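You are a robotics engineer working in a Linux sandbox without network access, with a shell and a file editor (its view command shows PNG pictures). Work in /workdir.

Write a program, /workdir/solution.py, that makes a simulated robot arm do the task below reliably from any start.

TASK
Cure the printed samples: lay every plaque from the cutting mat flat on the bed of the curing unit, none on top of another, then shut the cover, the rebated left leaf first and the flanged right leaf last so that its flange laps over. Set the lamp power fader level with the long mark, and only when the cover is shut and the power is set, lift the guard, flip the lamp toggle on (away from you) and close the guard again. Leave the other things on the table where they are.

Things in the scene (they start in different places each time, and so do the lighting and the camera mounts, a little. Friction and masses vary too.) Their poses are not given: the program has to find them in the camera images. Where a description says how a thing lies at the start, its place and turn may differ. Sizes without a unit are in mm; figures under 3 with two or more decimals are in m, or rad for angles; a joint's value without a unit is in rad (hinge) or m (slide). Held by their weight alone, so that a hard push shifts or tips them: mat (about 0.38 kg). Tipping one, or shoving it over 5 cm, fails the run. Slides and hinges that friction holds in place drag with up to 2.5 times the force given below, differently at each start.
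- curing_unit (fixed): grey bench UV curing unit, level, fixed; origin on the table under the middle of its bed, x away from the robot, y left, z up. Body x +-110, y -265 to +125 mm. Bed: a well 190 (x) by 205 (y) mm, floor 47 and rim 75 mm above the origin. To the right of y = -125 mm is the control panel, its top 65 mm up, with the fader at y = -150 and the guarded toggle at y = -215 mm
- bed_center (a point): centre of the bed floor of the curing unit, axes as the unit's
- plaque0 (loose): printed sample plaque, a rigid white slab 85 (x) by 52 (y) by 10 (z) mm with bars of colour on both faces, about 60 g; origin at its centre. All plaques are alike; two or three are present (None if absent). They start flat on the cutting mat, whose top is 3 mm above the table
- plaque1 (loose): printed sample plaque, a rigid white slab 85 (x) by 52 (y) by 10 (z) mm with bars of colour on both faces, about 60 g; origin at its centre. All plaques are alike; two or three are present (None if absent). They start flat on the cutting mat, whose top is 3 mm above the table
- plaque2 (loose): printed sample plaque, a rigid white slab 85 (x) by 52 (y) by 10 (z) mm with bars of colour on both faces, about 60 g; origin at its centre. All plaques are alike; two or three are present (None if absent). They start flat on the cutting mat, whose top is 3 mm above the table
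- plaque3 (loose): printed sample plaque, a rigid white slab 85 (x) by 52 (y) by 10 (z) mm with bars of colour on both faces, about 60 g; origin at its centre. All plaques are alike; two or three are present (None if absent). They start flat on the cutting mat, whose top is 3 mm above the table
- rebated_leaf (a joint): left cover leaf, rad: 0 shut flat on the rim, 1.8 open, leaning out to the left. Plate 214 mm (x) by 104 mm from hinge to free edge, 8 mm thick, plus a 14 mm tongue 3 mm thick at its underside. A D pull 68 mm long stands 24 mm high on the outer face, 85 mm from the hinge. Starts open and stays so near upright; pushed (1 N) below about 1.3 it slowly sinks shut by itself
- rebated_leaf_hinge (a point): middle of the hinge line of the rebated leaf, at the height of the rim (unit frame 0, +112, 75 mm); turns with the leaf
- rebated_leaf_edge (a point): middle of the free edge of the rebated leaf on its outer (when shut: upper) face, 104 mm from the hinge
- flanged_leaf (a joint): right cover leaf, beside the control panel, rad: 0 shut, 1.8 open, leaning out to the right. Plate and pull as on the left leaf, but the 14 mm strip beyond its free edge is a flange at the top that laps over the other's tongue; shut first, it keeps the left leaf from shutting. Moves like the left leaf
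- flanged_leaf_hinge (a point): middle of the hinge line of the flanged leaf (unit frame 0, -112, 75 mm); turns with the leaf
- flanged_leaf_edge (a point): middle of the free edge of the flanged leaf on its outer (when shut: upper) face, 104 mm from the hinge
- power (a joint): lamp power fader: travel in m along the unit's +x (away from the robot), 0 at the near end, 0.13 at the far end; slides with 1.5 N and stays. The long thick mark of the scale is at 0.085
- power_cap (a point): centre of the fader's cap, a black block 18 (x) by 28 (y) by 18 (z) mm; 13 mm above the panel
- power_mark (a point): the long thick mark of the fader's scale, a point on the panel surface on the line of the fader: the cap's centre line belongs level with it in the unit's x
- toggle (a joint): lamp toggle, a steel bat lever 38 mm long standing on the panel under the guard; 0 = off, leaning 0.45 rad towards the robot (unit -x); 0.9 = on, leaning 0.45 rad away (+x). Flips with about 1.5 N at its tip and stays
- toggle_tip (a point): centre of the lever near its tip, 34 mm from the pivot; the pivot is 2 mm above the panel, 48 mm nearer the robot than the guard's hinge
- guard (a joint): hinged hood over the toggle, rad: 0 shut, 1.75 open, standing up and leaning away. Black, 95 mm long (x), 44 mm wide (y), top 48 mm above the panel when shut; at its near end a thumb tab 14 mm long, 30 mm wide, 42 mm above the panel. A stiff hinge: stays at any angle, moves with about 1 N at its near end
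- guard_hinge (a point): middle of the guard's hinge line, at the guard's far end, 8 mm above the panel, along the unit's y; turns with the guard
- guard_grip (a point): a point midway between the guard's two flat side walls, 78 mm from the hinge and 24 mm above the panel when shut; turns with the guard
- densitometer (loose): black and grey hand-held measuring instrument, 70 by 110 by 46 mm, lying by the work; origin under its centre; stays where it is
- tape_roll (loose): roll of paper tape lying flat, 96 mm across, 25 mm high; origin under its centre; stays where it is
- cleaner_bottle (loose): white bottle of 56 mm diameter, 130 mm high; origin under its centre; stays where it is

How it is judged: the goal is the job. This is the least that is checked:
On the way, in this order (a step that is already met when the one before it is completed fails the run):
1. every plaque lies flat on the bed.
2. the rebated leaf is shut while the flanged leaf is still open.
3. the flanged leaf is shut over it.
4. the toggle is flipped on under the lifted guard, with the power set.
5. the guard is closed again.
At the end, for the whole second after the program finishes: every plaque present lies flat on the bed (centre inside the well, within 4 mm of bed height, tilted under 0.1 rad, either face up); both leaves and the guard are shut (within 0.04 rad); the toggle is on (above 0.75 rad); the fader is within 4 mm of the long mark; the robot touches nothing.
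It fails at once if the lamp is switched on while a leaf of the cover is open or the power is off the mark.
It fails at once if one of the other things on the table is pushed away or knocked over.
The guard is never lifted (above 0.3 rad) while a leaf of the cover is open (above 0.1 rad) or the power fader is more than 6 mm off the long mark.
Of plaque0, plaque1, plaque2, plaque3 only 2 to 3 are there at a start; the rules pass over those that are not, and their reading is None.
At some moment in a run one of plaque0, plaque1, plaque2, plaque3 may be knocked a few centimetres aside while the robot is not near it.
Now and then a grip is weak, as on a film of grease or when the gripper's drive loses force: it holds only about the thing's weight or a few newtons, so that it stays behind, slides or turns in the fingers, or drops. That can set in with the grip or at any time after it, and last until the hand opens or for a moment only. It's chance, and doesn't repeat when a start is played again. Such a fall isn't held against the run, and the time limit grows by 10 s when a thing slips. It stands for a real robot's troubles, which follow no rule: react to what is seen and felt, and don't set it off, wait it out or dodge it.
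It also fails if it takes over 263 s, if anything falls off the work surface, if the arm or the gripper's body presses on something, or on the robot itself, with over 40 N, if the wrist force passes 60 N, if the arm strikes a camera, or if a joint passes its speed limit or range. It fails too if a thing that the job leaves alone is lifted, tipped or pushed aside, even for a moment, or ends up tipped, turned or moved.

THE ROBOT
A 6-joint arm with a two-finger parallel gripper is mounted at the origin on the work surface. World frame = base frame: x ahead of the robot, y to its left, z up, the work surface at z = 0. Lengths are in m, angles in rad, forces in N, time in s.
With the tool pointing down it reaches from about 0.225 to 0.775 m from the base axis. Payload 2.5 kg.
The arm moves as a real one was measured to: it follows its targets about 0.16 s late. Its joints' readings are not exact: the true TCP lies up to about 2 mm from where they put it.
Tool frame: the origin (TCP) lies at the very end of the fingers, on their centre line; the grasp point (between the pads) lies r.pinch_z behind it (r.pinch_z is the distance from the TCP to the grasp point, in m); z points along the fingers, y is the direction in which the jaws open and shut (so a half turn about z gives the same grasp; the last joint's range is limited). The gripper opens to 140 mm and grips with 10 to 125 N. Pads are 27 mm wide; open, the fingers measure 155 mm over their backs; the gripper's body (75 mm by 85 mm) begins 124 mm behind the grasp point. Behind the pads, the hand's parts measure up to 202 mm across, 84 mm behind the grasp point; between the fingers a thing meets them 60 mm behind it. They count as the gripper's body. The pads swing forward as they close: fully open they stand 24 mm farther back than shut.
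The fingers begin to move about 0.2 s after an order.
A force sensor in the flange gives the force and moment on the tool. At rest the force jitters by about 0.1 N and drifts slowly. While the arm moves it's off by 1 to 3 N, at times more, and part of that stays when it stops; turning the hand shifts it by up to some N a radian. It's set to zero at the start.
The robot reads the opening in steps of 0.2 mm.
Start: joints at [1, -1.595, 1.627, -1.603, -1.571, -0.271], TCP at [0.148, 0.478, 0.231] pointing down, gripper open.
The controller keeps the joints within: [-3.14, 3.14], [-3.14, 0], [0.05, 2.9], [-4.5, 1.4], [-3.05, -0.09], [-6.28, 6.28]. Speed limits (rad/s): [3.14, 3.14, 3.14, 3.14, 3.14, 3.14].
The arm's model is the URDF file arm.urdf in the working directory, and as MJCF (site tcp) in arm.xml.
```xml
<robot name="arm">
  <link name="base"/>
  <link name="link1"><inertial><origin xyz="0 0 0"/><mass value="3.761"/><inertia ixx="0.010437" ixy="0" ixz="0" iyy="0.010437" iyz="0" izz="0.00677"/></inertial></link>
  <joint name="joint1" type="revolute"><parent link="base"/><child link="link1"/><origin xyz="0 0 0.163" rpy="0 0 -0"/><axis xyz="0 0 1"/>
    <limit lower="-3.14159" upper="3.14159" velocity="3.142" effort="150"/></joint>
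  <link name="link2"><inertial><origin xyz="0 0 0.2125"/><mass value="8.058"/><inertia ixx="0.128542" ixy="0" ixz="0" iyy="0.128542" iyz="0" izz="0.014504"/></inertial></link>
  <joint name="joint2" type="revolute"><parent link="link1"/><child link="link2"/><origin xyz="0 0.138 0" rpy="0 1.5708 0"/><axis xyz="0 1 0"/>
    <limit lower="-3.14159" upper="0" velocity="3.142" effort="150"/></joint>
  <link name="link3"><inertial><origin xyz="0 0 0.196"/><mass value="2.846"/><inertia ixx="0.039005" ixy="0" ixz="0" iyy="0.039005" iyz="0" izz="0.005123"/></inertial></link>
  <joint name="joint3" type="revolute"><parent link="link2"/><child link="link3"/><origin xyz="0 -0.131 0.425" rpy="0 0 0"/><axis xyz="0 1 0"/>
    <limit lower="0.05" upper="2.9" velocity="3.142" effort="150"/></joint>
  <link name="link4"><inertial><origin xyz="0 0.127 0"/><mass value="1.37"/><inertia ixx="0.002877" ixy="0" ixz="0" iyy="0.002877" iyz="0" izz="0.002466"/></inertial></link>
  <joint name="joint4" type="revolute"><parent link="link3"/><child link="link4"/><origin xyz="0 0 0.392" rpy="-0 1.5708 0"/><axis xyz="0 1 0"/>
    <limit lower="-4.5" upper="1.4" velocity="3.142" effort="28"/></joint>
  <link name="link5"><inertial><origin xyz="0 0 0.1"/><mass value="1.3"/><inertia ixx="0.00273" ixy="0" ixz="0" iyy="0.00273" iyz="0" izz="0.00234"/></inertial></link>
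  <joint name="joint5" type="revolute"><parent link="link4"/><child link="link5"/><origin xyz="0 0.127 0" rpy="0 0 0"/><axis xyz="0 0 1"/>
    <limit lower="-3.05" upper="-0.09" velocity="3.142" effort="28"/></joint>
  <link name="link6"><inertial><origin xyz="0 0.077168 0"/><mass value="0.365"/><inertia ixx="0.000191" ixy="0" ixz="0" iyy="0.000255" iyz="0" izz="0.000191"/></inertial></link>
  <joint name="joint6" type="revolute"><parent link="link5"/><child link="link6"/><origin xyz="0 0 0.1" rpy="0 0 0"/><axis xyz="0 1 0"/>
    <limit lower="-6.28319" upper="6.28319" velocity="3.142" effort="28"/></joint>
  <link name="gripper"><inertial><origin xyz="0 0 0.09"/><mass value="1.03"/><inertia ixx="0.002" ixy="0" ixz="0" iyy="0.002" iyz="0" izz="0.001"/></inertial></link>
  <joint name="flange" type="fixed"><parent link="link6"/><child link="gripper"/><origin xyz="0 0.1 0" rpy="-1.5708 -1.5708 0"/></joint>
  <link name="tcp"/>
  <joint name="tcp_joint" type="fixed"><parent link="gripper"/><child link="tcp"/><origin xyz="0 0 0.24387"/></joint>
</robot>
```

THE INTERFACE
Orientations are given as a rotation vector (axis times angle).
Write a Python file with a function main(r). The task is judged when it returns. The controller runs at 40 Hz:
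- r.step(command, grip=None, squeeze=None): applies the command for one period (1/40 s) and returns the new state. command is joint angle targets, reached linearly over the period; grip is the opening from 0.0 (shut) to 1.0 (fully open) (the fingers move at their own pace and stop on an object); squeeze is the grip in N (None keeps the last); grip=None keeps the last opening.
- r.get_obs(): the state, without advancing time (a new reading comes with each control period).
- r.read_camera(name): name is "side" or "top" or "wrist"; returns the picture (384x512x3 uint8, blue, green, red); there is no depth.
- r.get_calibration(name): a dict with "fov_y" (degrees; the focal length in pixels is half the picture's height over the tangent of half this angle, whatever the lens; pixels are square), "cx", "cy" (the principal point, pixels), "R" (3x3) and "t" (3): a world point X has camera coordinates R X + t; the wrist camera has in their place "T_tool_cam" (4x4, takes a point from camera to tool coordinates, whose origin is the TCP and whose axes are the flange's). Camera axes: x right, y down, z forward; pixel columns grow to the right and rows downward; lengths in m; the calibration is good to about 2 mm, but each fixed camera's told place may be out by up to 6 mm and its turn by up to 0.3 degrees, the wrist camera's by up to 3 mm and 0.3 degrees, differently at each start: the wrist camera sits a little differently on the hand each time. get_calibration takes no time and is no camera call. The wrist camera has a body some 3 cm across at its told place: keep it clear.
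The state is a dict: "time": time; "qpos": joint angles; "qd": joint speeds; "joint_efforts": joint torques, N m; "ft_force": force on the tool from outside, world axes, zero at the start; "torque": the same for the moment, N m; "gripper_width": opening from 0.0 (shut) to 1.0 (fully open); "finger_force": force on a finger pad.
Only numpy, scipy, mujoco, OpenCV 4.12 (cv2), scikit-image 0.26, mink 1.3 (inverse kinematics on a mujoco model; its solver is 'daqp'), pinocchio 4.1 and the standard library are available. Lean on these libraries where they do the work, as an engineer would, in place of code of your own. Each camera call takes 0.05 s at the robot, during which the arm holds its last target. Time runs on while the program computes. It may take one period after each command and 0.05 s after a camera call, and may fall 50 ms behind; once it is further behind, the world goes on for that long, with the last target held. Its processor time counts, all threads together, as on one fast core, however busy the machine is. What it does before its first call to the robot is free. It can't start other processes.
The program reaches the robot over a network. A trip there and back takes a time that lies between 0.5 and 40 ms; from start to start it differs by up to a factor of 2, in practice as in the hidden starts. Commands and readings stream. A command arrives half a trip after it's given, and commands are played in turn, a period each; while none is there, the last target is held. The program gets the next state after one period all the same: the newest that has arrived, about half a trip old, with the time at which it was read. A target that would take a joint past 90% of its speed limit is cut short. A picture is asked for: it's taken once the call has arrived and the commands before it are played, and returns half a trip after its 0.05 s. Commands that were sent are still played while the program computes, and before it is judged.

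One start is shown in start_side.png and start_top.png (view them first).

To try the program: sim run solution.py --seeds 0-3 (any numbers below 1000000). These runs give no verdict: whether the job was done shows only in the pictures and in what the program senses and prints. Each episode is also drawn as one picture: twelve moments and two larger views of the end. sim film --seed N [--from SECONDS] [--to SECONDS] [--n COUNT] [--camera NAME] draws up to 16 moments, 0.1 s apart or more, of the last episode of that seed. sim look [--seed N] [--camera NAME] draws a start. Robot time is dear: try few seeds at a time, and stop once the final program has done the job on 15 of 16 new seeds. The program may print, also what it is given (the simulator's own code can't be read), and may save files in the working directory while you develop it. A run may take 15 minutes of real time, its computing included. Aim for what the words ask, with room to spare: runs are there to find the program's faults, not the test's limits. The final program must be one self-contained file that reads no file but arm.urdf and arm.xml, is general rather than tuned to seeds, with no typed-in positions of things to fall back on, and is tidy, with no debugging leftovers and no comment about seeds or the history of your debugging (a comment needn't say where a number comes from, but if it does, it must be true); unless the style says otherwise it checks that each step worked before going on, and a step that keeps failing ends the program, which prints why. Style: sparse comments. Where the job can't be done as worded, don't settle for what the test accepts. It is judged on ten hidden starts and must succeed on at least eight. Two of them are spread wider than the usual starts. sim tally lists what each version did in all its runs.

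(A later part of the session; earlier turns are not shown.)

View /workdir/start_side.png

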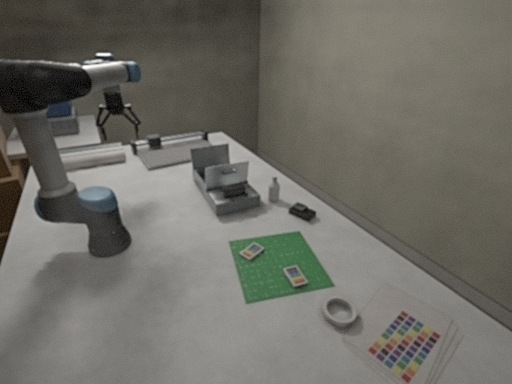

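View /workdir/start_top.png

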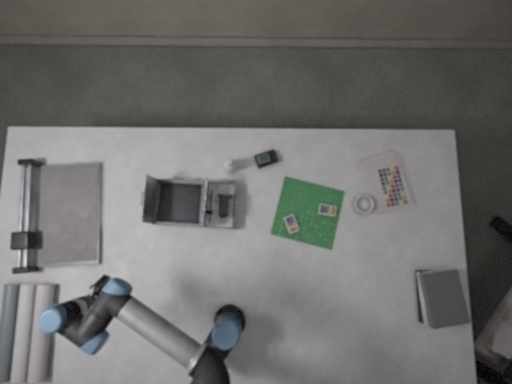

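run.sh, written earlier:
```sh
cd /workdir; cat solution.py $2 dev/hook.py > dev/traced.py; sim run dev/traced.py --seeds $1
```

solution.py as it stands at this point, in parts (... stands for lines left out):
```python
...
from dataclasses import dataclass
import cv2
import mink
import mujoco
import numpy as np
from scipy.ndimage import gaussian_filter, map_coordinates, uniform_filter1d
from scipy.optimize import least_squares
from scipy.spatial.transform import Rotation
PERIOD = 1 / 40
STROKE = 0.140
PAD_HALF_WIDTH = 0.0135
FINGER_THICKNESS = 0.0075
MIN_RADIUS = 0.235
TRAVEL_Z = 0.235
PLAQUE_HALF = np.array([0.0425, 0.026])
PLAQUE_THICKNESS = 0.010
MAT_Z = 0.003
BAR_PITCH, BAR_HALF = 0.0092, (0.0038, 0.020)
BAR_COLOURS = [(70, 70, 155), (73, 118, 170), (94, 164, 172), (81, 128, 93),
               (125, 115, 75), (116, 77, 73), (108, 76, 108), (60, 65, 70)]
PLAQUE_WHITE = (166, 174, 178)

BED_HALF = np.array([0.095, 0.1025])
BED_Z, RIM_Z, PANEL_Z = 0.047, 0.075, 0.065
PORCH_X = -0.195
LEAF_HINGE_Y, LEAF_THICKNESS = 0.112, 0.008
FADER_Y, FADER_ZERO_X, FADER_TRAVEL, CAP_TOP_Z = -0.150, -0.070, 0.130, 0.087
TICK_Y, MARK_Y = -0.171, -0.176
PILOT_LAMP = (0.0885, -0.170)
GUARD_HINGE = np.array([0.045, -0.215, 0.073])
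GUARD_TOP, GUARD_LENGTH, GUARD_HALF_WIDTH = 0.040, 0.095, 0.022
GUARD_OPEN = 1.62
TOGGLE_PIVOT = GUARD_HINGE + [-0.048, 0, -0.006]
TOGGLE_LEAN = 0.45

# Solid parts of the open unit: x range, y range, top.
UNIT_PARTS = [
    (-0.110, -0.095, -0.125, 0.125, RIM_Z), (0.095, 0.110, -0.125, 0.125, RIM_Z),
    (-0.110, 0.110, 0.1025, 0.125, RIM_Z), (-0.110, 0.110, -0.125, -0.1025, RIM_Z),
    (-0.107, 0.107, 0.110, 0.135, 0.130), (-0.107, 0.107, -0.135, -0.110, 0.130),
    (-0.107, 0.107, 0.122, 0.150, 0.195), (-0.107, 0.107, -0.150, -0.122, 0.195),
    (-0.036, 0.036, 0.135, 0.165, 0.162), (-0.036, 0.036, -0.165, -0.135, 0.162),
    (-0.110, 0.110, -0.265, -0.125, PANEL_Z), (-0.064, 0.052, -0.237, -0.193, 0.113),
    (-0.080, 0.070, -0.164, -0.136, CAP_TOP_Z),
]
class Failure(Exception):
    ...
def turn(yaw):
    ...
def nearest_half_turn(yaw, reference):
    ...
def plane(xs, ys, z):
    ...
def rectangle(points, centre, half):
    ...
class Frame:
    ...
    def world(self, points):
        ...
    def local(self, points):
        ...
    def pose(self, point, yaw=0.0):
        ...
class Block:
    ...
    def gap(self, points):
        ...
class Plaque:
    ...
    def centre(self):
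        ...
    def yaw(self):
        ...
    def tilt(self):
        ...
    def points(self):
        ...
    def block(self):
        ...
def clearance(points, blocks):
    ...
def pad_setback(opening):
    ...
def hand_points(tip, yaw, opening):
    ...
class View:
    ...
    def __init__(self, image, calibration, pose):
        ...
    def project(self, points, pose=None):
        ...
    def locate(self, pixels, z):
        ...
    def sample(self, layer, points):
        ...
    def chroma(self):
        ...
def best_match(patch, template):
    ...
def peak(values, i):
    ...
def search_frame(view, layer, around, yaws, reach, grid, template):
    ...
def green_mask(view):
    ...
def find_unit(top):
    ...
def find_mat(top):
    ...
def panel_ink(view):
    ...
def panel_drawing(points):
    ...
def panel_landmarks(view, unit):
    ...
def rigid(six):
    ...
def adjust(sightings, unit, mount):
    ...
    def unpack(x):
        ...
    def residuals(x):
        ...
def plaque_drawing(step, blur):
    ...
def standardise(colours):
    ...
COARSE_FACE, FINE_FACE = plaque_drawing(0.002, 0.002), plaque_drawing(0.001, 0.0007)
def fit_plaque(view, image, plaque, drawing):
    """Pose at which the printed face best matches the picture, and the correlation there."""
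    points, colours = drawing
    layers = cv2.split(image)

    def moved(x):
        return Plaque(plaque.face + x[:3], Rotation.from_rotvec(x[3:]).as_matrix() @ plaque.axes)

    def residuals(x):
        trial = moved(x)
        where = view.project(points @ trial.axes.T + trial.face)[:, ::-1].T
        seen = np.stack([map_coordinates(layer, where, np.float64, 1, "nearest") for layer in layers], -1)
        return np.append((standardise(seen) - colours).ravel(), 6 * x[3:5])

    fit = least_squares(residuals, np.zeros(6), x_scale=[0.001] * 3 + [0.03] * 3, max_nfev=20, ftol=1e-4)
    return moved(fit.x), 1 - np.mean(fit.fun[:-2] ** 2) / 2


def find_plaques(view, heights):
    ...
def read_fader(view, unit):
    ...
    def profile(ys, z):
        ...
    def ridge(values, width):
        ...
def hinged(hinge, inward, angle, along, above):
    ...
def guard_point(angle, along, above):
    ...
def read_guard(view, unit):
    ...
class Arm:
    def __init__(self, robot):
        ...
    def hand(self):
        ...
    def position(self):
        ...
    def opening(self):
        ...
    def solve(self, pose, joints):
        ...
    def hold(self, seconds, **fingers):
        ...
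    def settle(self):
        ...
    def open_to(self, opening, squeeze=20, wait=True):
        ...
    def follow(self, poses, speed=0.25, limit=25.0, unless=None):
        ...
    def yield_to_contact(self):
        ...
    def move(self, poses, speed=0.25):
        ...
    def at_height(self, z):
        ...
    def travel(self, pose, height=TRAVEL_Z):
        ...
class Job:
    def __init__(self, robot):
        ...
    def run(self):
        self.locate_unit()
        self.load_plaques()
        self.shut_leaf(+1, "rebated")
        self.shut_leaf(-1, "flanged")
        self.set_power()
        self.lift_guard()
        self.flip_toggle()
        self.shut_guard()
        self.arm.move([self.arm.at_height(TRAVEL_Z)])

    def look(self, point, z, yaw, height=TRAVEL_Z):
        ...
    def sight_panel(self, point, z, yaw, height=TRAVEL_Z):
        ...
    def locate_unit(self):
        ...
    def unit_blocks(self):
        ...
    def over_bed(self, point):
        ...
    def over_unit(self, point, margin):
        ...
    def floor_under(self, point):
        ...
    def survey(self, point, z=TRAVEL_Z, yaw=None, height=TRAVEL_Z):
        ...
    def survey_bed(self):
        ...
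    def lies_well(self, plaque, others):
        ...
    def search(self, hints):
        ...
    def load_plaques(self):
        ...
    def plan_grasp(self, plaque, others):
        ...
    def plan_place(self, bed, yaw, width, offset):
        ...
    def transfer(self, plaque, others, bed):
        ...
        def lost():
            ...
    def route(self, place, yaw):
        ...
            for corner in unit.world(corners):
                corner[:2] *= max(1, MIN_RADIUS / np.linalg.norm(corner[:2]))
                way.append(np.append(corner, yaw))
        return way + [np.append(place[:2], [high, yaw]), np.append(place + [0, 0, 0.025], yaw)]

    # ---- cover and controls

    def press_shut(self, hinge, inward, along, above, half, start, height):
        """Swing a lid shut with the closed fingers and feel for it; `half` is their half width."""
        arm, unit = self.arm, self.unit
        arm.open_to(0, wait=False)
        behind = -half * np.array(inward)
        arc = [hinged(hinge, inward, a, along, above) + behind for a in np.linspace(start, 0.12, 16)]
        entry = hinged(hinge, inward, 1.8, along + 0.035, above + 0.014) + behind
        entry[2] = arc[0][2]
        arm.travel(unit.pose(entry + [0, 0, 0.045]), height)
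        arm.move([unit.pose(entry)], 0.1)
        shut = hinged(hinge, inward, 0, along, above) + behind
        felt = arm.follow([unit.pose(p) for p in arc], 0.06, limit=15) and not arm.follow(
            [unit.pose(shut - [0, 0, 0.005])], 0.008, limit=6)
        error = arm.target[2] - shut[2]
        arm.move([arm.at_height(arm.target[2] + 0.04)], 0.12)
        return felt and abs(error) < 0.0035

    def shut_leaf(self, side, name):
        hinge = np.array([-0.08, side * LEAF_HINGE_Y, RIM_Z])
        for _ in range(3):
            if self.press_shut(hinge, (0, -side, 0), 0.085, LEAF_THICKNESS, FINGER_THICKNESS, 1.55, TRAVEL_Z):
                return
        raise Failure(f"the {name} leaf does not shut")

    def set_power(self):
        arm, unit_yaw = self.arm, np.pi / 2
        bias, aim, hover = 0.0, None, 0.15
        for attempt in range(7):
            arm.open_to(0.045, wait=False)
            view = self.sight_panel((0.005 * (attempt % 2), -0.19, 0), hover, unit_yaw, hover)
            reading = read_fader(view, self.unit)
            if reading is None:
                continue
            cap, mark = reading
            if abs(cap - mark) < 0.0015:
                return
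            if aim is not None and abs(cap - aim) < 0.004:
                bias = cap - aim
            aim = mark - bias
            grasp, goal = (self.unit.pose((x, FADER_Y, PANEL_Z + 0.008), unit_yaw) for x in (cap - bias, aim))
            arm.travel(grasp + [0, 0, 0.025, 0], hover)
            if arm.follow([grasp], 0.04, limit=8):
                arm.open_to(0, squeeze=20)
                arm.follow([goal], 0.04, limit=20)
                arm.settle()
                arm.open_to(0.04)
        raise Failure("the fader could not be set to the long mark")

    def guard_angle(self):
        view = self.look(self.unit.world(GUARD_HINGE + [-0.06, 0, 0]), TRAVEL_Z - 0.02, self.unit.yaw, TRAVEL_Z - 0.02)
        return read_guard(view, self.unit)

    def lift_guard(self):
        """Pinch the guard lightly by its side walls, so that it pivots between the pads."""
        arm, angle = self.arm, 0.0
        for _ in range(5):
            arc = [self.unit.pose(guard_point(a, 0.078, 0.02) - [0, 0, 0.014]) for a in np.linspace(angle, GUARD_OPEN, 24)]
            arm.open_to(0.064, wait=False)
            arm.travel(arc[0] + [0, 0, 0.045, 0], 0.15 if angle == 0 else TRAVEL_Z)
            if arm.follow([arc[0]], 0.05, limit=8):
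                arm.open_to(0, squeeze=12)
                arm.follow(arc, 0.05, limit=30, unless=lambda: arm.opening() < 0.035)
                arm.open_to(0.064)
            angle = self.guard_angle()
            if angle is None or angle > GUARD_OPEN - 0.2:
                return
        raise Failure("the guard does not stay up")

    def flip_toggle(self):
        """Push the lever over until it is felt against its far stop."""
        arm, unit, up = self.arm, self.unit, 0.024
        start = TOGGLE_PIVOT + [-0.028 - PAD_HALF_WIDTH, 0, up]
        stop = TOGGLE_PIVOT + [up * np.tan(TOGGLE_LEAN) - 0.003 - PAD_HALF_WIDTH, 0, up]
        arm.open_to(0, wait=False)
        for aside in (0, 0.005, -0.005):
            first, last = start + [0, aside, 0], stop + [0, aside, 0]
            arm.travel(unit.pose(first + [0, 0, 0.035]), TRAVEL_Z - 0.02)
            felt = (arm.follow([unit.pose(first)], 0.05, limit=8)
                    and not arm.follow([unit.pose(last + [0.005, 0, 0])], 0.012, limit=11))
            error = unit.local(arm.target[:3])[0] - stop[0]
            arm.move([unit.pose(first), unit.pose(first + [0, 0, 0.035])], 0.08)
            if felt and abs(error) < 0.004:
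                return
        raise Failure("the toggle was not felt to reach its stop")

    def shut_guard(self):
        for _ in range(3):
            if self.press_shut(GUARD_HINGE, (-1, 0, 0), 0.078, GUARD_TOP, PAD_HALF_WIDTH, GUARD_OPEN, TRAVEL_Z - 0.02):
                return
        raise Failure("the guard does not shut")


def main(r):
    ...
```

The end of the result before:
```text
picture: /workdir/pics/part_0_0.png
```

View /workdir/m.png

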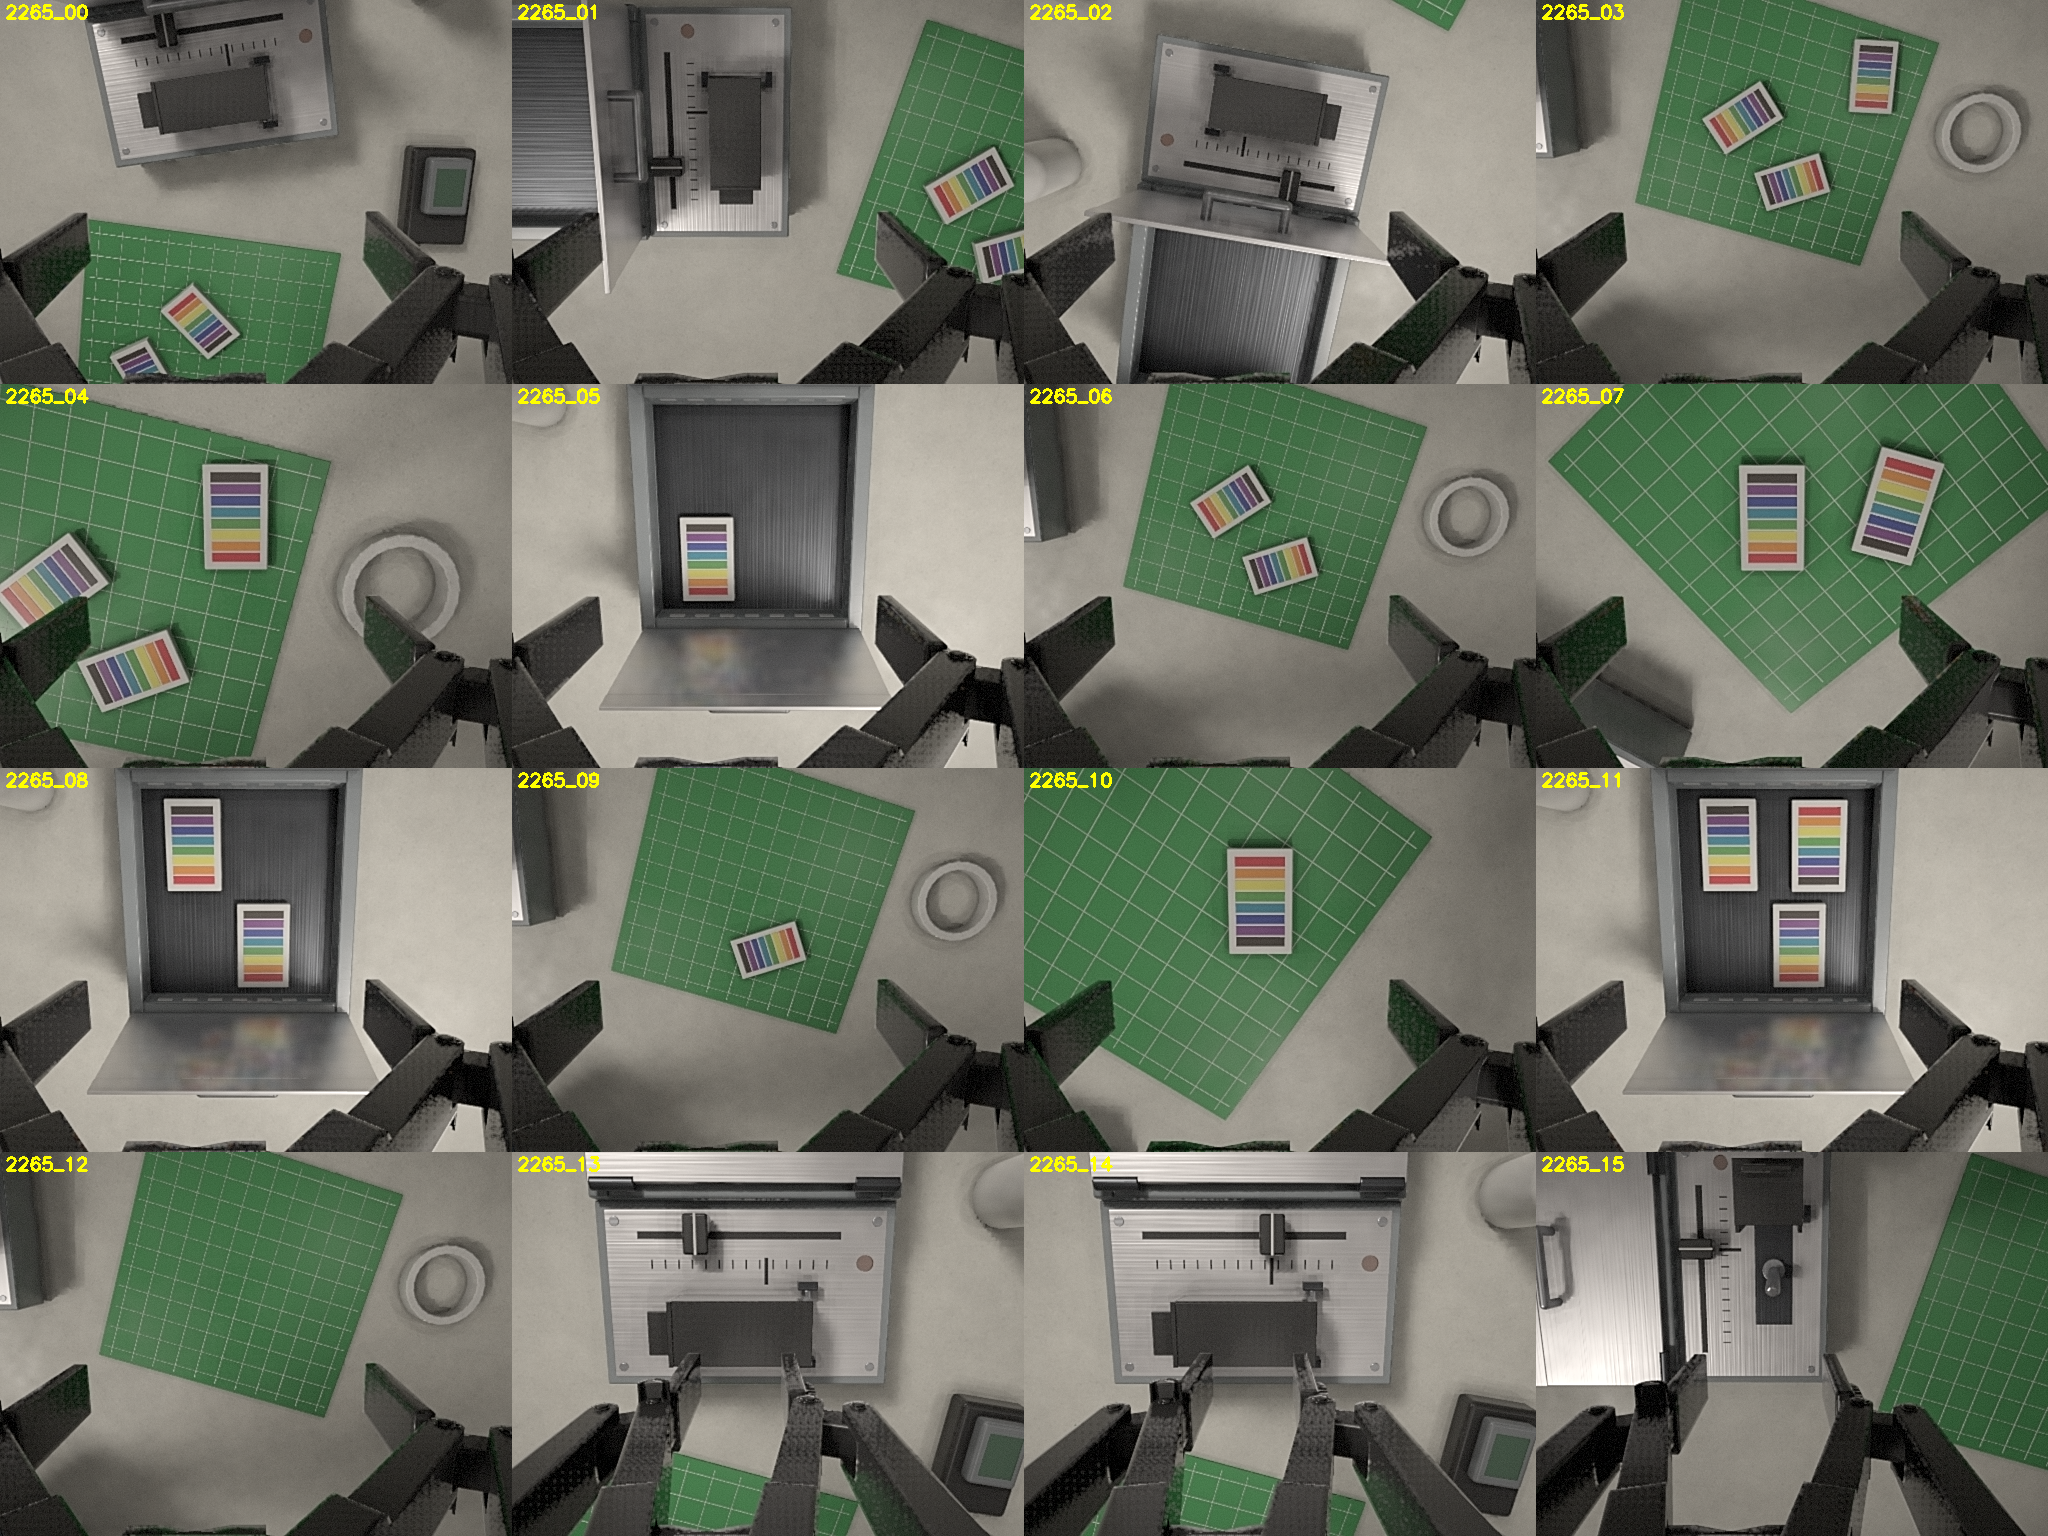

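```bash
cd /workdir; cat > dev/f.py <<'E'
import sys,pickle,numpy as np,mujoco; sys.path.insert(0,'.')
from solution import Frame
np.set_printoptions(precision=1,suppress=True,linewidth=160)
tag=sys.argv[1]; L=np.load(f'd/{tag}_log.npy'); u=Frame(*pickle.load(open(f'd/{tag}_unit.pkl','rb')))
m=mujoco.MjModel.from_xml_path('arm.xml'); d=mujoco.MjData(m)
for a in sys.argv[2:]:
    t0,t1,k=map(float,a.split(',')); S=L[(L[:,0]>=t0)&(L[:,0]<=t1)]; print('--')
    for r in S[::int(k)]:
        d.qpos=r[1:7]; mujoco.mj_kinematics(m,d); print('%.2f'%r[0],u.local(d.site_xpos[0])*1000,u.local(r[7:10])*1000,r[11:14]-S[0,11:14],'%.1f %.1f'%(r[14]*140,r[15]))
E
python3 dev/f.py 2265 78.3,84.8,6 88.6,90,2 111.5,115,6 119.5,122.8,4 126.5,131.8,6
```

View /workdir/pics/part_0_0.png

```text
--
78.36 [-80.3 168.  205.5] [-80.3 168.1 205.1] [0. 0. 0.] 0.0 0.0
78.51 [-80.3 168.1 205. ] [-80.3 168.1 201. ] [ 0.  -0.3  0.5] 0.0 0.0
78.66 [-80.2 168.2 200.5] [-80.3 168.1 187.6] [-0.2 -0.3  0.7] 0.0 0.0
78.81 [-80.2 168.2 188.6] [-80.3 168.1 172.6] [ 0.7 -0.4  0.2] 0.0 0.0
78.96 [-80.2 168.2 174.2] [-80.3 168.1 161.8] [-0.3 -0.1  0.2] 0.0 0.0
79.11 [-80.4 168.1 163.7] [-80.3 168.1 160.1] [ 0.1  0.3 -0.7] 0.0 0.0
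79.31 [-80.3 168.1 160.4] [-80.3 168.1 160.1] [ 0.2 -0.5 -0.1] 0.0 0.0
79.46 [-80.2 167.9 160.2] [-80.3 164.9 160.1] [ 0.2 -0.  -0. ] 0.0 0.0
79.61 [-80.3 164.5 160.1] [-80.3 156.1 160.1] [-0.1  0.3 -0.3] 0.0 0.0
79.76 [-80.3 156.8 160.1] [-80.3 147.1 160.1] [ 0.4  0.1 -0.5] 0.0 0.0
79.91 [-80.2 148.  160.2] [-80.3 138.1 160.1] [ 0.   0.8 -0.5] 0.0 0.0
80.06 [-80.2 139.2 160.3] [-80.3 129.1 160.2] [0.3 1.2 0.7] -0.0 0.6
80.21 [-80.2 130.2 160.3] [-80.3 120.1 160.3] [-0.1  1.5  1.1] -0.0 0.6
80.36 [-80.2 121.3 160.4] [-80.2 111.2 159.9] [0.5 1.1 0.8] -0.0 0.7
80.51 [-80.1 112.3 160. ] [-80.2 102.3 158.5] [0.1 0.7 0.8] -0.0 0.6
80.66 [-80.1 103.3 158.7] [-80.2  93.6 156.2] [-0.   1.1  0.7] -0.0 0.6
80.81 [-80.1  94.6 156.5] [-80.2  85.2 153.1] [0.7 0.3 1.6] -0.0 0.5
80.96 [-80.1  86.2 153.4] [-80.2  77.1 149. ] [0.7 0.3 0.6] -0.0 0.5
81.11 [-80.1  78.1 149.5] [-80.2  69.6 144.2] [0.2 0.4 1.1] -0.0 0.4
81.26 [-80.1  70.5 144.7] [-80.2  62.6 138.5] [0.3 0.6 1.3] -0.0 0.4
81.41 [-80.1  63.4 139.1] [-80.2  56.2 132.2] [-0.1  0.1  0.1] -0.0 0.3
81.56 [-80.1  57.  132.8] [-80.2  50.5 125.2] [ 0.4 -0.2  0.8] -0.0 0.3
81.71 [-80.1  51.2 125.9] [-80.2  45.6 117.7] [0.3 0.1 0.7] 0.0 0.3
81.86 [-80.1  46.2 118.4] [-80.2  41.6 109.7] [ 0.2 -0.1  0.5] 0.0 0.2
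82.01 [-80.1  42.1 110.5] [-80.2  38.4 101.3] [-0.3 -0.6  0. ] 0.0 0.2
82.16 [-80.1  38.8 102.2] [-80.2  36.3  94.2] [-0.3 -0.5  0.2] 0.0 0.2
82.31 [-80.2  36.7  95.5] [-80.2  36.   93.1] [-0.2  0.2 -0.3] 0.0 0.0
82.51 [-80.2  36.1  93.3] [-80.2  36.   93.1] [ 0.1 -0.4  0. ] 0.0 0.0
82.66 [-80.2  36.   93.1] [-80.2  35.9  92.3] [-0.1 -0.1  0.2] 0.0 0.0
82.81 [-80.2  35.9  92.4] [-80.2  35.8  91.1] [-0.  -0.6 -0.1] 0.0 0.0
82.96 [-80.2  35.8  91.2] [-80.2  35.7  89.9] [ 0.1 -0.2 -0.2] 0.0 0.0
83.11 [-80.2  35.7  90.1] [-80.2  35.6  88.7] [0.4 0.  0.2] 0.0 0.0
83.26 [-80.2  35.6  88.9] [-80.2  35.4  87.5] [ 0.5 -0.2 -0.2] 0.0 0.0
83.41 [-80.2  35.5  87.7] [-80.2  35.3  86.4] [-0.2  0.1  0.3] 0.0 0.0
83.56 [-80.2  35.3  86.5] [-80.2  35.2  85.2] [0.2 0.2 0. ] 0.0 0.0
83.71 [-80.2  35.2  85.3] [-80.2  35.1  84. ] [-0.3 -0.1  0.1] 0.0 0.0
83.86 [-80.2  35.1  84.1] [-80.2  34.9  82.8] [-0.1  0.2 -0.2] 0.0 0.0
84.01 [-80.2  35.   82.9] [-80.2  34.8  81.6] [-0.  -0.2 -0. ] 0.0 0.0
84.16 [-80.2  34.9  81.8] [-80.2  34.7  80.4] [-2.9 -0.7  6.7] 0.0 3.6
84.58 [-80.2  34.9  81.9] [-80.2  34.9  83.8] [-1.3 -0.1  2.1] 0.0 1.2
84.73 [-80.3  34.8  84.5] [-80.2  34.9  96.8] [-0.3 -0.  -1.3] 0.0 0.0
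--
88.61 [ -80.  -164.6  160.2] [ -80.  -156.2  160.1] [0. 0. 0.] 0.0 0.0
88.66 [ -80.  -162.4  160.2] [ -80.  -153.2  160.1] [ 0.4 -0.3  0.1] 0.0 0.0
88.71 [ -80.  -159.7  160.2] [ -80.1 -150.2  160.1] [0.5 0.6 0.4] 0.0 0.0
88.76 [ -80.  -156.9  160.2] [ -80.1 -147.2  160.1] [-0.2 -0.2  0.5] 0.0 0.0
88.81 [ -80.  -154.   160.2] [ -80.1 -144.2  160.1] [ 0.1 -0.4  0.2] 0.0 0.0
88.86 [ -80.  -151.1  160.2] [ -80.1 -141.2  160.1] [ 0.2 -0.3  0.4] 0.0 0.0
88.91 [ -80.  -148.1  160.2] [ -80.1 -138.2  160.1] [-0.3  0.2  0.5] 0.0 0.0
88.96 [ -80.  -145.1  160.2] [ -80.1 -135.2  160.1] [0.3 0.2 0.3] 0.0 0.0
89.01 [ -80.  -142.1  160.1] [ -80.1 -132.2  160.1] [-0.3  0.3  0.5] 0.0 0.0
89.06 [ -80.  -139.2  160.2] [ -80.1 -129.2  160.2] [-0.5 -2.   0.9] -0.0 0.6
89.11 [ -80.  -136.3  160.3] [ -80.1 -126.2  160.2] [-3.6 -1.2  7.3] -0.0 3.2
89.16 [ -79.9 -133.3  160.5] [ -80.1 -123.2  160.2] [-5.3 -1.5 11.7] -0.0 4.5
89.21 [ -79.9 -130.3  160.7] [ -80.1 -120.2  160.3] [-6.2 -1.2 13.4] -0.0 5.4
89.48 [ -79.9 -127.8  160.7] [ -79.9 -128.8  160.8] [-0.   1.   0.4] -0.0 0.0
89.58 [ -79.9 -128.5  160.8] [ -79.9 -128.8  160.8] [0.2 0.7 0.2] -0.0 0.0
89.63 [ -79.9 -128.6  160.8] [ -79.9 -128.8  161.8] [0.4 1.1 0.3] -0.0 0.0
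89.68 [ -79.9 -128.7  160.9] [ -79.9 -128.8  164.1] [ 0.4  0.9 -0. ] -0.0 0.0
89.73 [ -80.  -128.7  161.3] [ -79.9 -128.8  167.8] [ 0.5  0.8 -0.8] -0.0 0.0
89.78 [ -80.  -128.8  162.5] [ -79.9 -128.8  172.8] [ 0.3  1.2 -0.9] -0.0 0.0
89.83 [ -80.1 -128.8  164.8] [ -79.9 -128.8  178.8] [ 0.9  1.  -0.9] -0.0 0.0
89.88 [ -80.1 -128.8  168.2] [ -79.9 -128.8  184.8] [ 0.8 -0.2 -0.3] -0.0 0.0
89.93 [ -80.  -128.8  172.7] [ -79.9 -128.8  190.6] [-0.1  1.  -0.2] -0.0 0.0
89.98 [ -79.9 -128.8  177.9] [ -79.9 -128.8  195.1] [ 0.8  0.9 -0.7] -0.0 0.0
--
111.54 [ -33.  -215.    79.1] [ -33. -215.   79.] [0. 0. 0.] 43.5 15.3
111.69 [ -33.  -215.    79.1] [ -32.2 -215.    81.6] [ 1.2 -0.4 -3.2] 43.5 15.1
111.84 [ -32.2 -215.    81.6] [ -29.9 -215.    88.5] [ 5.5 -0.9 -9.1] 43.5 14.5
111.99 [ -29.7 -215.    87.7] [ -26.8 -215.    95.3] [  8.7  -1.5 -11.3] 43.5 14.2
112.14 [ -26.5 -214.9   94.4] [ -23.1 -215.   101.8] [ 10.9  -1.7 -12.8] 43.5 13.9
112.29 [ -23.  -214.9  100.8] [ -18.8 -215.   108. ] [ 10.9  -1.  -13.8] 43.5 13.7
112.44 [ -18.9 -214.9  106.8] [ -14.  -215.   113.7] [  9.   -1.7 -14.9] 43.5 13.5
112.59 [ -14.4 -214.9  112.5] [  -8.6 -215.   119. ] [  7.6  -1.1 -14.1] 43.5 13.3
112.74 [  -9.3 -214.9  117.7] [  -2.8 -215.   123.7] [  5.2   0.  -14.2] 43.5 13.2
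112.89 [  -3.7 -214.8  122.4] [   3.4 -215.   127.9] [  3.9   0.6 -12.2] 43.5 13.2
113.04 [   2.3 -214.8  126.6] [  10.  -215.   131.4] [  1.8   0.2 -10.8] 43.5 13.2
113.19 [   8.8 -214.7  130.2] [  16.9 -215.   134.4] [ 0.8  1.2 -9.4] 43.5 13.2
113.34 [  15.6 -214.7  133.3] [  24.  -215.   136.7] [-1.1  1.4 -7.3] 43.5 13.4
113.49 [  22.7 -214.7  135.8] [  31.3 -215.   138.3] [-1.5  1.6 -4.7] 43.5 13.5
113.64 [  30.  -214.6  137.6] [  38.8 -215.   139.2] [-2.6  2.5 -3.1] 43.5 13.7
113.79 [  37.5 -214.6  138.8] [  46.2 -215.   139.4] [-2.5  2.7 -0.7] 43.5 13.9
113.94 [  45.1 -214.5  139.3] [  53.7 -215.   139. ] [-2.8  2.4  0.9] 43.5 14.1
114.09 [  52.7 -214.5  139.1] [  61.1 -215.   137.8] [-2.1  3.5  3.1] 43.5 14.4
114.24 [  60.4 -214.4  138.2] [  67.5 -215.   136.3] [-1.2  3.3  5.1] 43.5 14.7
114.39 [  66.6 -214.4  137.1] [  68.8 -215.   135.9] [-0.2  4.   6.5] 43.5 15.0
114.54 [  68.6 -214.4  136.6] [  68.8 -215.   135.9] [0.3 3.9 7.8] 43.5 20.5
--
119.51 [ -40.5 -215.    91. ] [ -38.5 -215.    91. ] [0. 0. 0.] 0.0 0.0
119.61 [ -39.3 -215.    91. ] [ -37.3 -215.    91. ] [-0.3  0.4  0.1] 0.0 0.0
119.71 [ -38.1 -215.    91. ] [ -36.1 -215.    91. ] [-0.1 -0.2  0.2] 0.0 0.0
119.81 [ -37. -215.   91.] [ -34.9 -215.    91. ] [-3.1  0.6  1.3] -0.0 1.5
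119.91 [ -36. -215.   91.] [ -33.7 -215.    91. ] [-5.3  1.2  4.8] 0.0 2.6
120.01 [ -34.8 -215.    91.1] [ -32.5 -215.    91. ] [-4.2  1.   4.8] 0.0 2.3
120.11 [ -33.6 -215.    91.1] [ -31.3 -215.    91. ] [-4.   1.1  4.2] 0.0 2.2
120.21 [ -32.3 -215.    91.1] [ -30.1 -215.    91. ] [-3.8  0.9  3.9] 0.0 2.0
120.31 [ -31.1 -215.    91.1] [ -28.9 -215.    91. ] [-3.5  0.9  3.5] 0.0 1.8
120.41 [ -29.9 -215.    91.1] [ -27.7 -215.    91. ] [-3.   1.4  2.8] 0.0 1.7
120.51 [ -28.7 -215.    91. ] [ -26.5 -215.    91. ] [-2.5  1.   2.6] 0.0 1.5
120.61 [ -27.5 -215.    91. ] [ -25.3 -215.    91. ] [-2.7  0.8  2.8] 0.0 1.4
120.71 [ -26.2 -215.    91. ] [ -24.1 -215.    91. ] [-2.5  0.7  2.3] 0.0 1.3
120.81 [ -25. -215.   91.] [ -22.9 -215.    91. ] [-2.7  0.6  2.2] 0.0 1.2
120.91 [ -23.8 -215.    91. ] [ -21.7 -215.    91. ] [-2.8  0.9  1.7] 0.0 1.2
121.01 [ -22.6 -215.    91. ] [ -20.5 -215.    91. ] [-2.1  0.4  2.7] 0.0 1.1
121.11 [ -21.4 -215.    91. ] [ -19.3 -215.    91. ] [-2.4  0.3  1.8] 0.0 1.1
121.21 [ -20.2 -215.    91. ] [ -18.1 -215.    91. ] [-2.6  0.1  2.5] 0.0 1.3
121.31 [ -19.  -215.    91.1] [ -16.9 -215.    91. ] [-2.2  0.5  2.8] 0.0 1.3
121.41 [ -17.8 -215.    91.1] [ -15.7 -215.    91. ] [-1.9  0.7  3.1] 0.0 1.3
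121.51 [ -16.6 -215.    91.1] [ -14.5 -215.    91. ] [-2.2  1.1  3.6] 0.0 1.3
121.61 [ -15.4 -215.    91.1] [ -13.3 -215.    91. ] [-1.8  1.   2.4] 0.0 1.3
121.71 [ -14.2 -215.    91.1] [ -12.1 -215.    91. ] [-1.9  1.1  1.6] 0.0 1.2
121.81 [ -13. -215.   91.] [ -10.9 -215.    91. ] [-1.8  0.9  0.9] 0.0 1.1
121.91 [ -11.9 -215.    90.9] [  -9.7 -215.    91. ] [-2.2  0.5 -0. ] 0.0 1.1
122.01 [ -10.8 -215.    90.8] [  -8.5 -215.    91. ] [-3.   0.6 -0.3] 0.0 1.5
122.11 [ -10.2 -214.9   90.6] [  -7.3 -215.    91. ] [-10.4   1.3   4.8] 0.0 5.8
122.48 [ -10.6 -215.    90.6] [ -10.4 -214.9   90.6] [-4.5  0.1  2.9] 0.0 3.0
122.58 [ -10.8 -215.    90.6] [ -13.6 -214.9   90.7] [-3.5  0.3  2.1] 0.0 2.2
122.68 [ -12.2 -215.    90.6] [ -20.2 -215.    90.7] [ 1.4  0.4 -0.3] 0.0 0.0
122.78 [ -16.7 -215.    90.7] [ -28.2 -215.    90.8] [ 1.2  0.2 -0.8] 0.0 0.0
--
126.56 [ 136.7 -215.   149.2] [ 136.8 -215.   148.9] [0. 0. 0.] 0.0 0.0
126.71 [ 136.6 -215.   149. ] [ 133.5 -215.   148.9] [-0.   0.   0.5] 0.0 0.0
126.86 [ 133.1 -215.   148.9] [ 124.8 -215.   148.9] [0.4 0.4 0.1] 0.0 0.0
127.01 [ 125.4 -215.   148.9] [ 115.8 -215.   148.9] [0.  0.  0.1] 0.0 0.0
127.16 [ 116.6 -215.   149. ] [ 106.8 -215.   148.9] [ 0.3 -0.5  0.3] 0.0 0.0
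127.31 [ 107.7 -215.   149.1] [  98.3 -215.   151. ] [ 0.1  0.7 -0.4] 0.0 0.0
127.46 [  99.1 -215.   151. ] [  90.  -215.   154.7] [-0.1 -0.3 -0.4] 0.0 0.0
127.61 [  90.9 -215.   154.3] [  81.5 -215.   157.5] [0.3 0.6 0.2] 0.0 0.0
127.76 [  82.4 -215.   157.1] [  72.7 -215.   159.4] [ 0.6 -0.8  0.2] 0.0 0.3
127.91 [  73.7 -215.   159.1] [  63.8 -215.   160.4] [ 1.3 -0.2 -0.3] 0.0 0.3
128.06 [  64.8 -215.1  160.2] [  54.8 -215.   160.5] [ 0.8 -0.2  0.1] 0.0 0.3
128.21 [  55.9 -215.1  160.4] [  45.9 -215.   159.6] [ 0.6 -0.9  0.4] 0.0 0.4
128.36 [  46.9 -215.1  159.7] [  37.  -215.   157.9] [ 1.1 -1.   1.2] 0.0 0.4
128.51 [  38.1 -215.2  158.1] [  28.5 -215.   155.2] [-0.  -0.4  1. ] 0.0 0.5
128.66 [  29.5 -215.1  155.6] [  20.2 -215.   151.7] [ 0.5 -0.3  1.9] 0.0 0.6
128.81 [  21.2 -215.2  152.1] [  12.3 -215.   147.4] [ 0.2 -0.7  1.5] 0.0 0.6
128.96 [  13.3 -215.1  147.9] [   4.9 -215.   142.2] [-0.2 -0.9  1.8] 0.0 0.6
129.11 [   5.8 -215.1  142.8] [  -1.9 -215.   136.4] [-0.3 -0.4  1.6] 0.0 0.6
129.26 [  -1.1 -215.1  137. ] [  -8.1 -215.   129.8] [ 0.1 -0.4  2.7] 0.0 0.6
129.41 [  -7.3 -215.1  130.5] [ -13.1 -215.   123.5] [-0.7  0.1  1.5] 0.0 0.6
129.56 [ -12.2 -215.1  124.6] [ -14.2 -215.   122. ] [-0.7 -0.4  0.4] 0.0 0.4
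129.76 [ -13.9 -215.1  122.3] [ -14.2 -215.   122. ] [ 0.1 -0.3  0.8] 0.0 0.2
129.91 [ -14.1 -215.1  122.1] [ -14.4 -215.   121.5] [ 0.3 -0.6  0.2] 0.0 0.2
130.06 [ -14.4 -215.1  121.5] [ -14.8 -215.   120.4] [-0.6 -0.5  1. ] 0.0 0.5
130.21 [ -14.8 -215.   120.5] [ -15.2 -215.   119.2] [-1.4  0.1  1.2] 0.0 0.5
130.36 [ -15.2 -215.   119.4] [ -15.6 -215.   118.1] [-0.5  0.1  1.4] -0.0 0.5
130.51 [ -15.7 -215.   118.3] [ -16.1 -215.   117. ] [-1.8  0.5  1.7] -0.0 0.6
130.66 [ -16.1 -215.   117.1] [ -16.5 -215.   115.9] [-1.3 -0.1  1.5] -0.0 0.6
130.81 [ -16.5 -215.   116. ] [ -16.9 -215.   114.8] [-1.  -0.1  1.6] -0.0 0.5
130.96 [ -17.  -215.   114.9] [ -17.4 -215.   113.6] [-1.4  0.3  1.4] -0.0 0.5
131.11 [ -17.4 -215.   113.8] [ -17.8 -215.   112.5] [-1.1  0.8  1.4] -0.0 0.5
131.26 [ -17.8 -215.   112.6] [ -18.2 -215.   111.4] [-0.7  0.6  1.9] -0.0 0.5
131.68 [ -18.1 -215.   112. ] [ -18.1 -215.   111.9] [-0.8  0.8  2.2] 0.0 0.9
```

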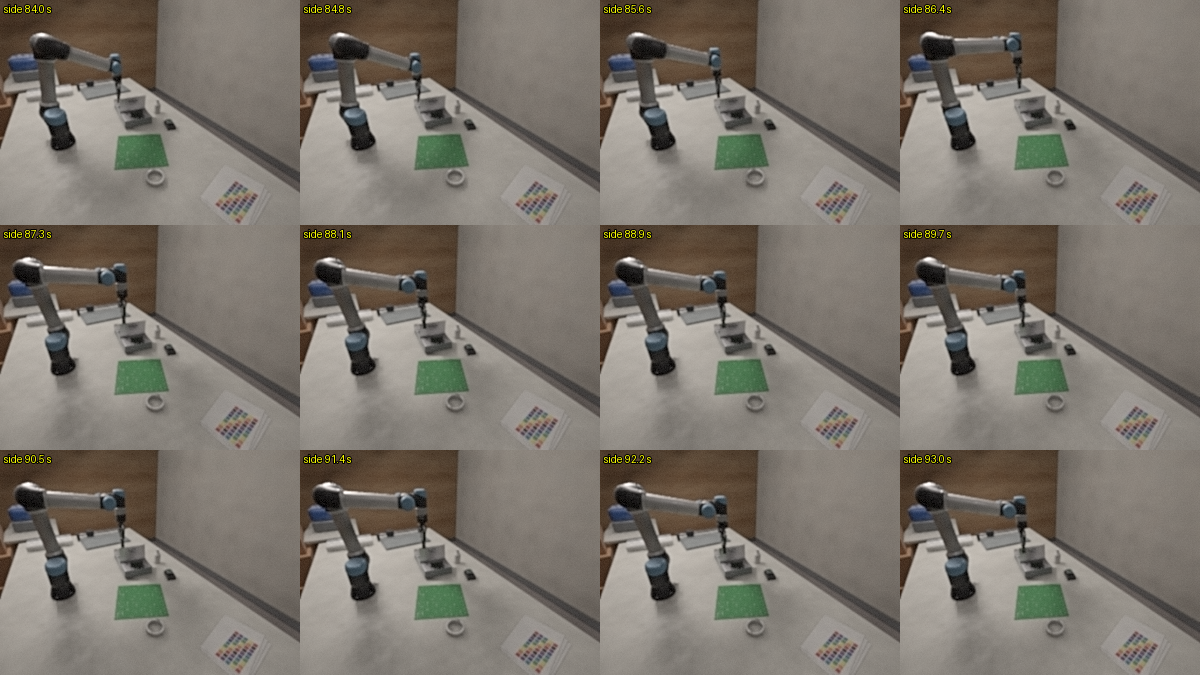

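```bash
cd /workdir; python3 - <<'E'
s=open('solution.py').read()
def rep(a,b):
    global s
    assert s.count(a)==1,a
    s=s.replace(a,b)
rep('''    layers = cv2.split(image)

''','''    layers = cv2.split(image)
    slopes = np.column_stack([np.ones(len(points)), points[:, :2] / PLAQUE_HALF])
    # Shadow and glare may change each colour's gain and offset evenly across the face.
    glare = np.linalg.qr(slopes)[0]
    lit = [np.linalg.qr(np.hstack([slopes, slopes * colour[:, None]]))[0] for colour in colours.T]

''')
rep('''        seen = np.stack([map_coordinates(layer, where, np.float64, 1, "nearest") for layer in layers], -1)
        return np.append((standardise(seen) - colours).ravel(), 6 * x[3:5])
''','''        errors = []
        for layer, basis in zip(layers, lit):
            seen = map_coordinates(layer, where, np.float64, 1, "nearest")
            contrast = np.std(seen - glare @ (glare.T @ seen)) + 1e-6
            errors.append((seen - basis @ (basis.T @ seen)) / contrast)
        return np.concatenate([*errors, 6 * x[3:5]])
''')
rep("1 - np.mean(fit.fun[:-2] ** 2) / 2","np.sqrt(max(0, 1 - np.mean(fit.fun[:-2] ** 2)))")
a=s.index("    def press_shut"); b=s.index("    def set_power")
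s=s[:a]+'''    def press_shut(self, hinge, inward, length, above, half):
        """Swing a lid shut with the closed fingers, `half` their half width, and feel that it is down."""
        arm, unit, overlap = self.arm, self.unit, 0.018

        def tip(angle):
            # Until the lid is upright its free edge bears on the side of the finger.
            if angle > np.pi / 2:
                touch = hinged(hinge, inward, angle, length, above) - [0, 0, overlap]
            else:
                touch = hinged(hinge, inward, angle, length - overlap, above)
            return touch - half * np.array(inward)

        arm.open_to(0, wait=False)
        entry = tip(1.8) - 0.01 * np.array(inward)
        arm.travel(unit.pose(entry + [0, 0, 0.035]))
        arm.move([unit.pose(entry)], 0.1)
        felt = (arm.follow([unit.pose(tip(a)) for a in np.linspace(1.8, 0.1, 24)], 0.06, limit=20)
                and not arm.follow([unit.pose(tip(0) - [0, 0, 0.006])], 0.008, limit=7))
        error = arm.target[2] - tip(0)[2]
        arm.move([arm.at_height(arm.target[2] + 0.04)], 0.12)
        return felt and -0.005 < error < 0.0025

    def shut_leaf(self, side, length, name):
        hinge = np.array([-0.08, side * LEAF_HINGE_Y, RIM_Z])
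        for _ in range(3):
            if self.press_shut(hinge, (0, -side, 0), length, LEAF_THICKNESS, FINGER_THICKNESS):
                return
        raise Failure(f"the {name} leaf does not shut")

'''+s[b:]
rep('self.shut_leaf(+1, "rebated")','self.shut_leaf(+1, LEAF_LENGTH, "rebated")')
rep('self.shut_leaf(-1, "flanged")','self.shut_leaf(-1, LEAF_LENGTH + FLANGE, "flanged")')
rep("LEAF_HINGE_Y, LEAF_THICKNESS = 0.112, 0.008","LEAF_HINGE_Y, LEAF_LENGTH, LEAF_THICKNESS, FLANGE = 0.112, 0.104, 0.008, 0.014")
rep("0.078, GUARD_TOP, PAD_HALF_WIDTH, GUARD_OPEN, TRAVEL_Z - 0.02)","GUARD_LENGTH + 0.005, GUARD_TOP, PAD_HALF_WIDTH)")
rep("guard_point(a, 0.078, 0.02) - [0, 0, 0.014]","guard_point(a, 0.078, 0.026) - [0, 0, 0.011]")
rep("squeeze=12","squeeze=10")
rep("GUARD_OPEN = 1.62","GUARD_OPEN = 1.72")
rep("GUARD_HINGE + [-0.06, 0, 0]), TRAVEL_Z - 0.02, self.unit.yaw, TRAVEL_Z - 0.02)","GUARD_HINGE + [-0.02, 0, 0]), TRAVEL_Z, self.unit.yaw)")
rep("- 0.003 - PAD_HALF_WIDTH","- 0.005 - PAD_HALF_WIDTH")
rep("[-0.028 - PAD","[-0.03 - PAD")
rep('''                    and not arm.follow([unit.pose(last + [0.005, 0, 0])], 0.012, limit=11))''','''                    and arm.follow([unit.pose(last - [0.005, 0, 0])], 0.02, limit=25)
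                    and not arm.follow([unit.pose(last + [0.006, 0, 0])], 0.008, limit=8))''')
rep("[0, 0, 0.035]), TRAVEL_Z - 0.02)","[0, 0, 0.035]))")
open('solution.py','w').write(s)
E
cat > dev/t2.py <<'E'
import sys,pickle,time,glob; sys.path.insert(0,'.')
import solution as S
from solution import *
def load(f):
    d=pickle.load(open(f,'rb')); return View(d['im'],d['cal'],d['pose']),Frame(*d['unit'])
if __name__=='__main__':
  of=S.fit_plaque
  def ff(*a):
    p,s=of(*a); p.score=s; return p,s
  S.fit_plaque=ff
  for a in sys.argv[1:]:
    for f in sorted(glob.glob(f'd/{a}.pk')):
        v,u=load(f); t=time.time(); r=find_plaques(v,[.013,.057,.085])
        print(f,'%.2f'%(time.time()-t),' | '.join('%.0f %.0f %.1f t%.2f s%.2f'%(*u.local(p.face)*1000,p.tilt,p.score) for p in r))
E
python3 dev/t2.py '2265_*'
cat > dev/xg.py <<'E'

def _run(self):
    self.locate_unit()
    self.shut_leaf(+1, LEAF_LENGTH, "rebated"); self.shut_leaf(-1, LEAF_LENGTH + FLANGE, "flanged"); self.set_power()
    arm=self.arm; self.guard_angle()
    for a0,a1 in((0,.35),(.3,.8),(.75,1.25),(1.2,1.72)):
        arc = [self.unit.pose(guard_point(a, 0.078, 0.026) - [0, 0, 0.011]) for a in np.linspace(a0,a1, 24)]
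        arm.open_to(0.064, wait=False); arm.travel(arc[0] + [0, 0, 0.045, 0]); arm.follow([arc[0]], 0.05, limit=8)
        arm.open_to(0, squeeze=10); arm.follow(arc, 0.05, limit=30); arm.open_to(0.064); self.guard_angle()
    self.flip_toggle(); self.guard_angle(); self.shut_guard(); self.guard_angle()
Job.run=_run
E
bash dev/run.sh 1-2 dev/xg.py
```

```text
d/2265_00.pk 0.26 -89 -480 12.4 t0.01 s0.98
d/2265_01.pk 0.13 -69 -469 11.9 t0.01 s0.98
d/2265_02.pk 0.01 
d/2265_03.pk 0.45 -17 -629 13.0 t0.01 s0.97 | -66 -471 12.0 t0.02 s0.97 | -147 -532 12.9 t0.02 s0.97
d/2265_04.pk 0.54 -16 -630 13.5 t0.05 s0.97 | -146 -532 13.0 t0.01 s0.97
d/2265_05.pk 0.20 44 47 58.0 t0.01 s0.95
d/2265_06.pk 0.26 -66 -471 11.8 t0.02 s0.97 | -147 -532 12.9 t0.02 s0.97
d/2265_07.pk 0.20 -147 -533 13.1 t0.01 s0.97 | -67 -471 11.8 t0.02 s0.97
d/2265_08.pk 0.26 43 -48 57.8 t0.01 s0.98 | -24 49 58.3 t0.02 s0.94
d/2265_09.pk 0.12 -147 -532 12.8 t0.01 s0.97
d/2265_10.pk 0.10 -147 -533 12.9 t0.04 s0.97
d/2265_11.pk 0.39 -43 -48 57.3 t0.03 s0.98 | 43 -48 58.1 t0.02 s0.98 | -24 50 56.7 t0.03 s0.94
d/2265_12.pk 0.00 
d/2265_13.pk 0.00 
d/2265_14.pk 0.00 
d/2265_15.pk 0.00 
seed 1: ran (81.77 s, 0.38 s of it while the program computed)
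  peaks (forces smoothed over 0.04 s; joint_speed as a share of its limit): {'wrist_N': 13.51, 'joint_speed': 0.44}
  printed:
    tag 2265 rough [0.5415 0.2581 0.    ] 0.14 mat [ 0.5745 -0.2107  0.003 ]
       8.8 locate_unit [0.5478 0.2466 0.    ] 0.100 n=[9, 9, 9] dm=[ 1.0082  1.6667 -0.8523]
      16.8 follow stopped at [-79.9511  33.9012  81.7896] w=0.0
      17.6 press_shut True
      26.0 follow stopped at [-79.9452 -19.8781  81.7794] w=0.0
      26.9 press_shut True
      29.2 fader [-34.5012  15.1276]
      32.1 open_to w=16.8 f=21.5
      35.8 fader [15.3111 14.9778]
      38.5 guard_angle None
      41.6 open_to w=43.5 f=13.1
      44.4 guard_angle None
      47.3 open_to w=43.5 f=13.3
      50.3 guard_angle None
      53.2 open_to w=43.7 f=11.8
      56.3 guard_angle None
      59.3 open_to w=43.7 f=11.5
      62.7 guard_angle None
      68.3 follow stopped at [ -10.1312 -215.0024   90.6875] w=0.0
      69.7 flip_toggle None
      71.0 guard_angle None
      78.5 follow stopped at [ -22.1068 -215.0474  111.8286] w=-0.0
      79.3 press_shut True
      80.4 guard_angle None
seed 2: ran (25.54 s, 0.08 s of it while the program computed)
  peaks (forces smoothed over 0.04 s; joint_speed as a share of its limit): {'wrist_N': 0.91, 'joint_speed': 0.4}
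  printed:
    tag 2265 rough [0.4865 0.123  0.    ] -0.3 mat [ 0.4944 -0.1426  0.003 ]
    Stopped: the markings on the control panel were not recognised.
seed 1 drawn, picture: /workdir/pics/film_5_1.png
seed 2 drawn, picture: /workdir/pics/film_5_2.png
2 run
```

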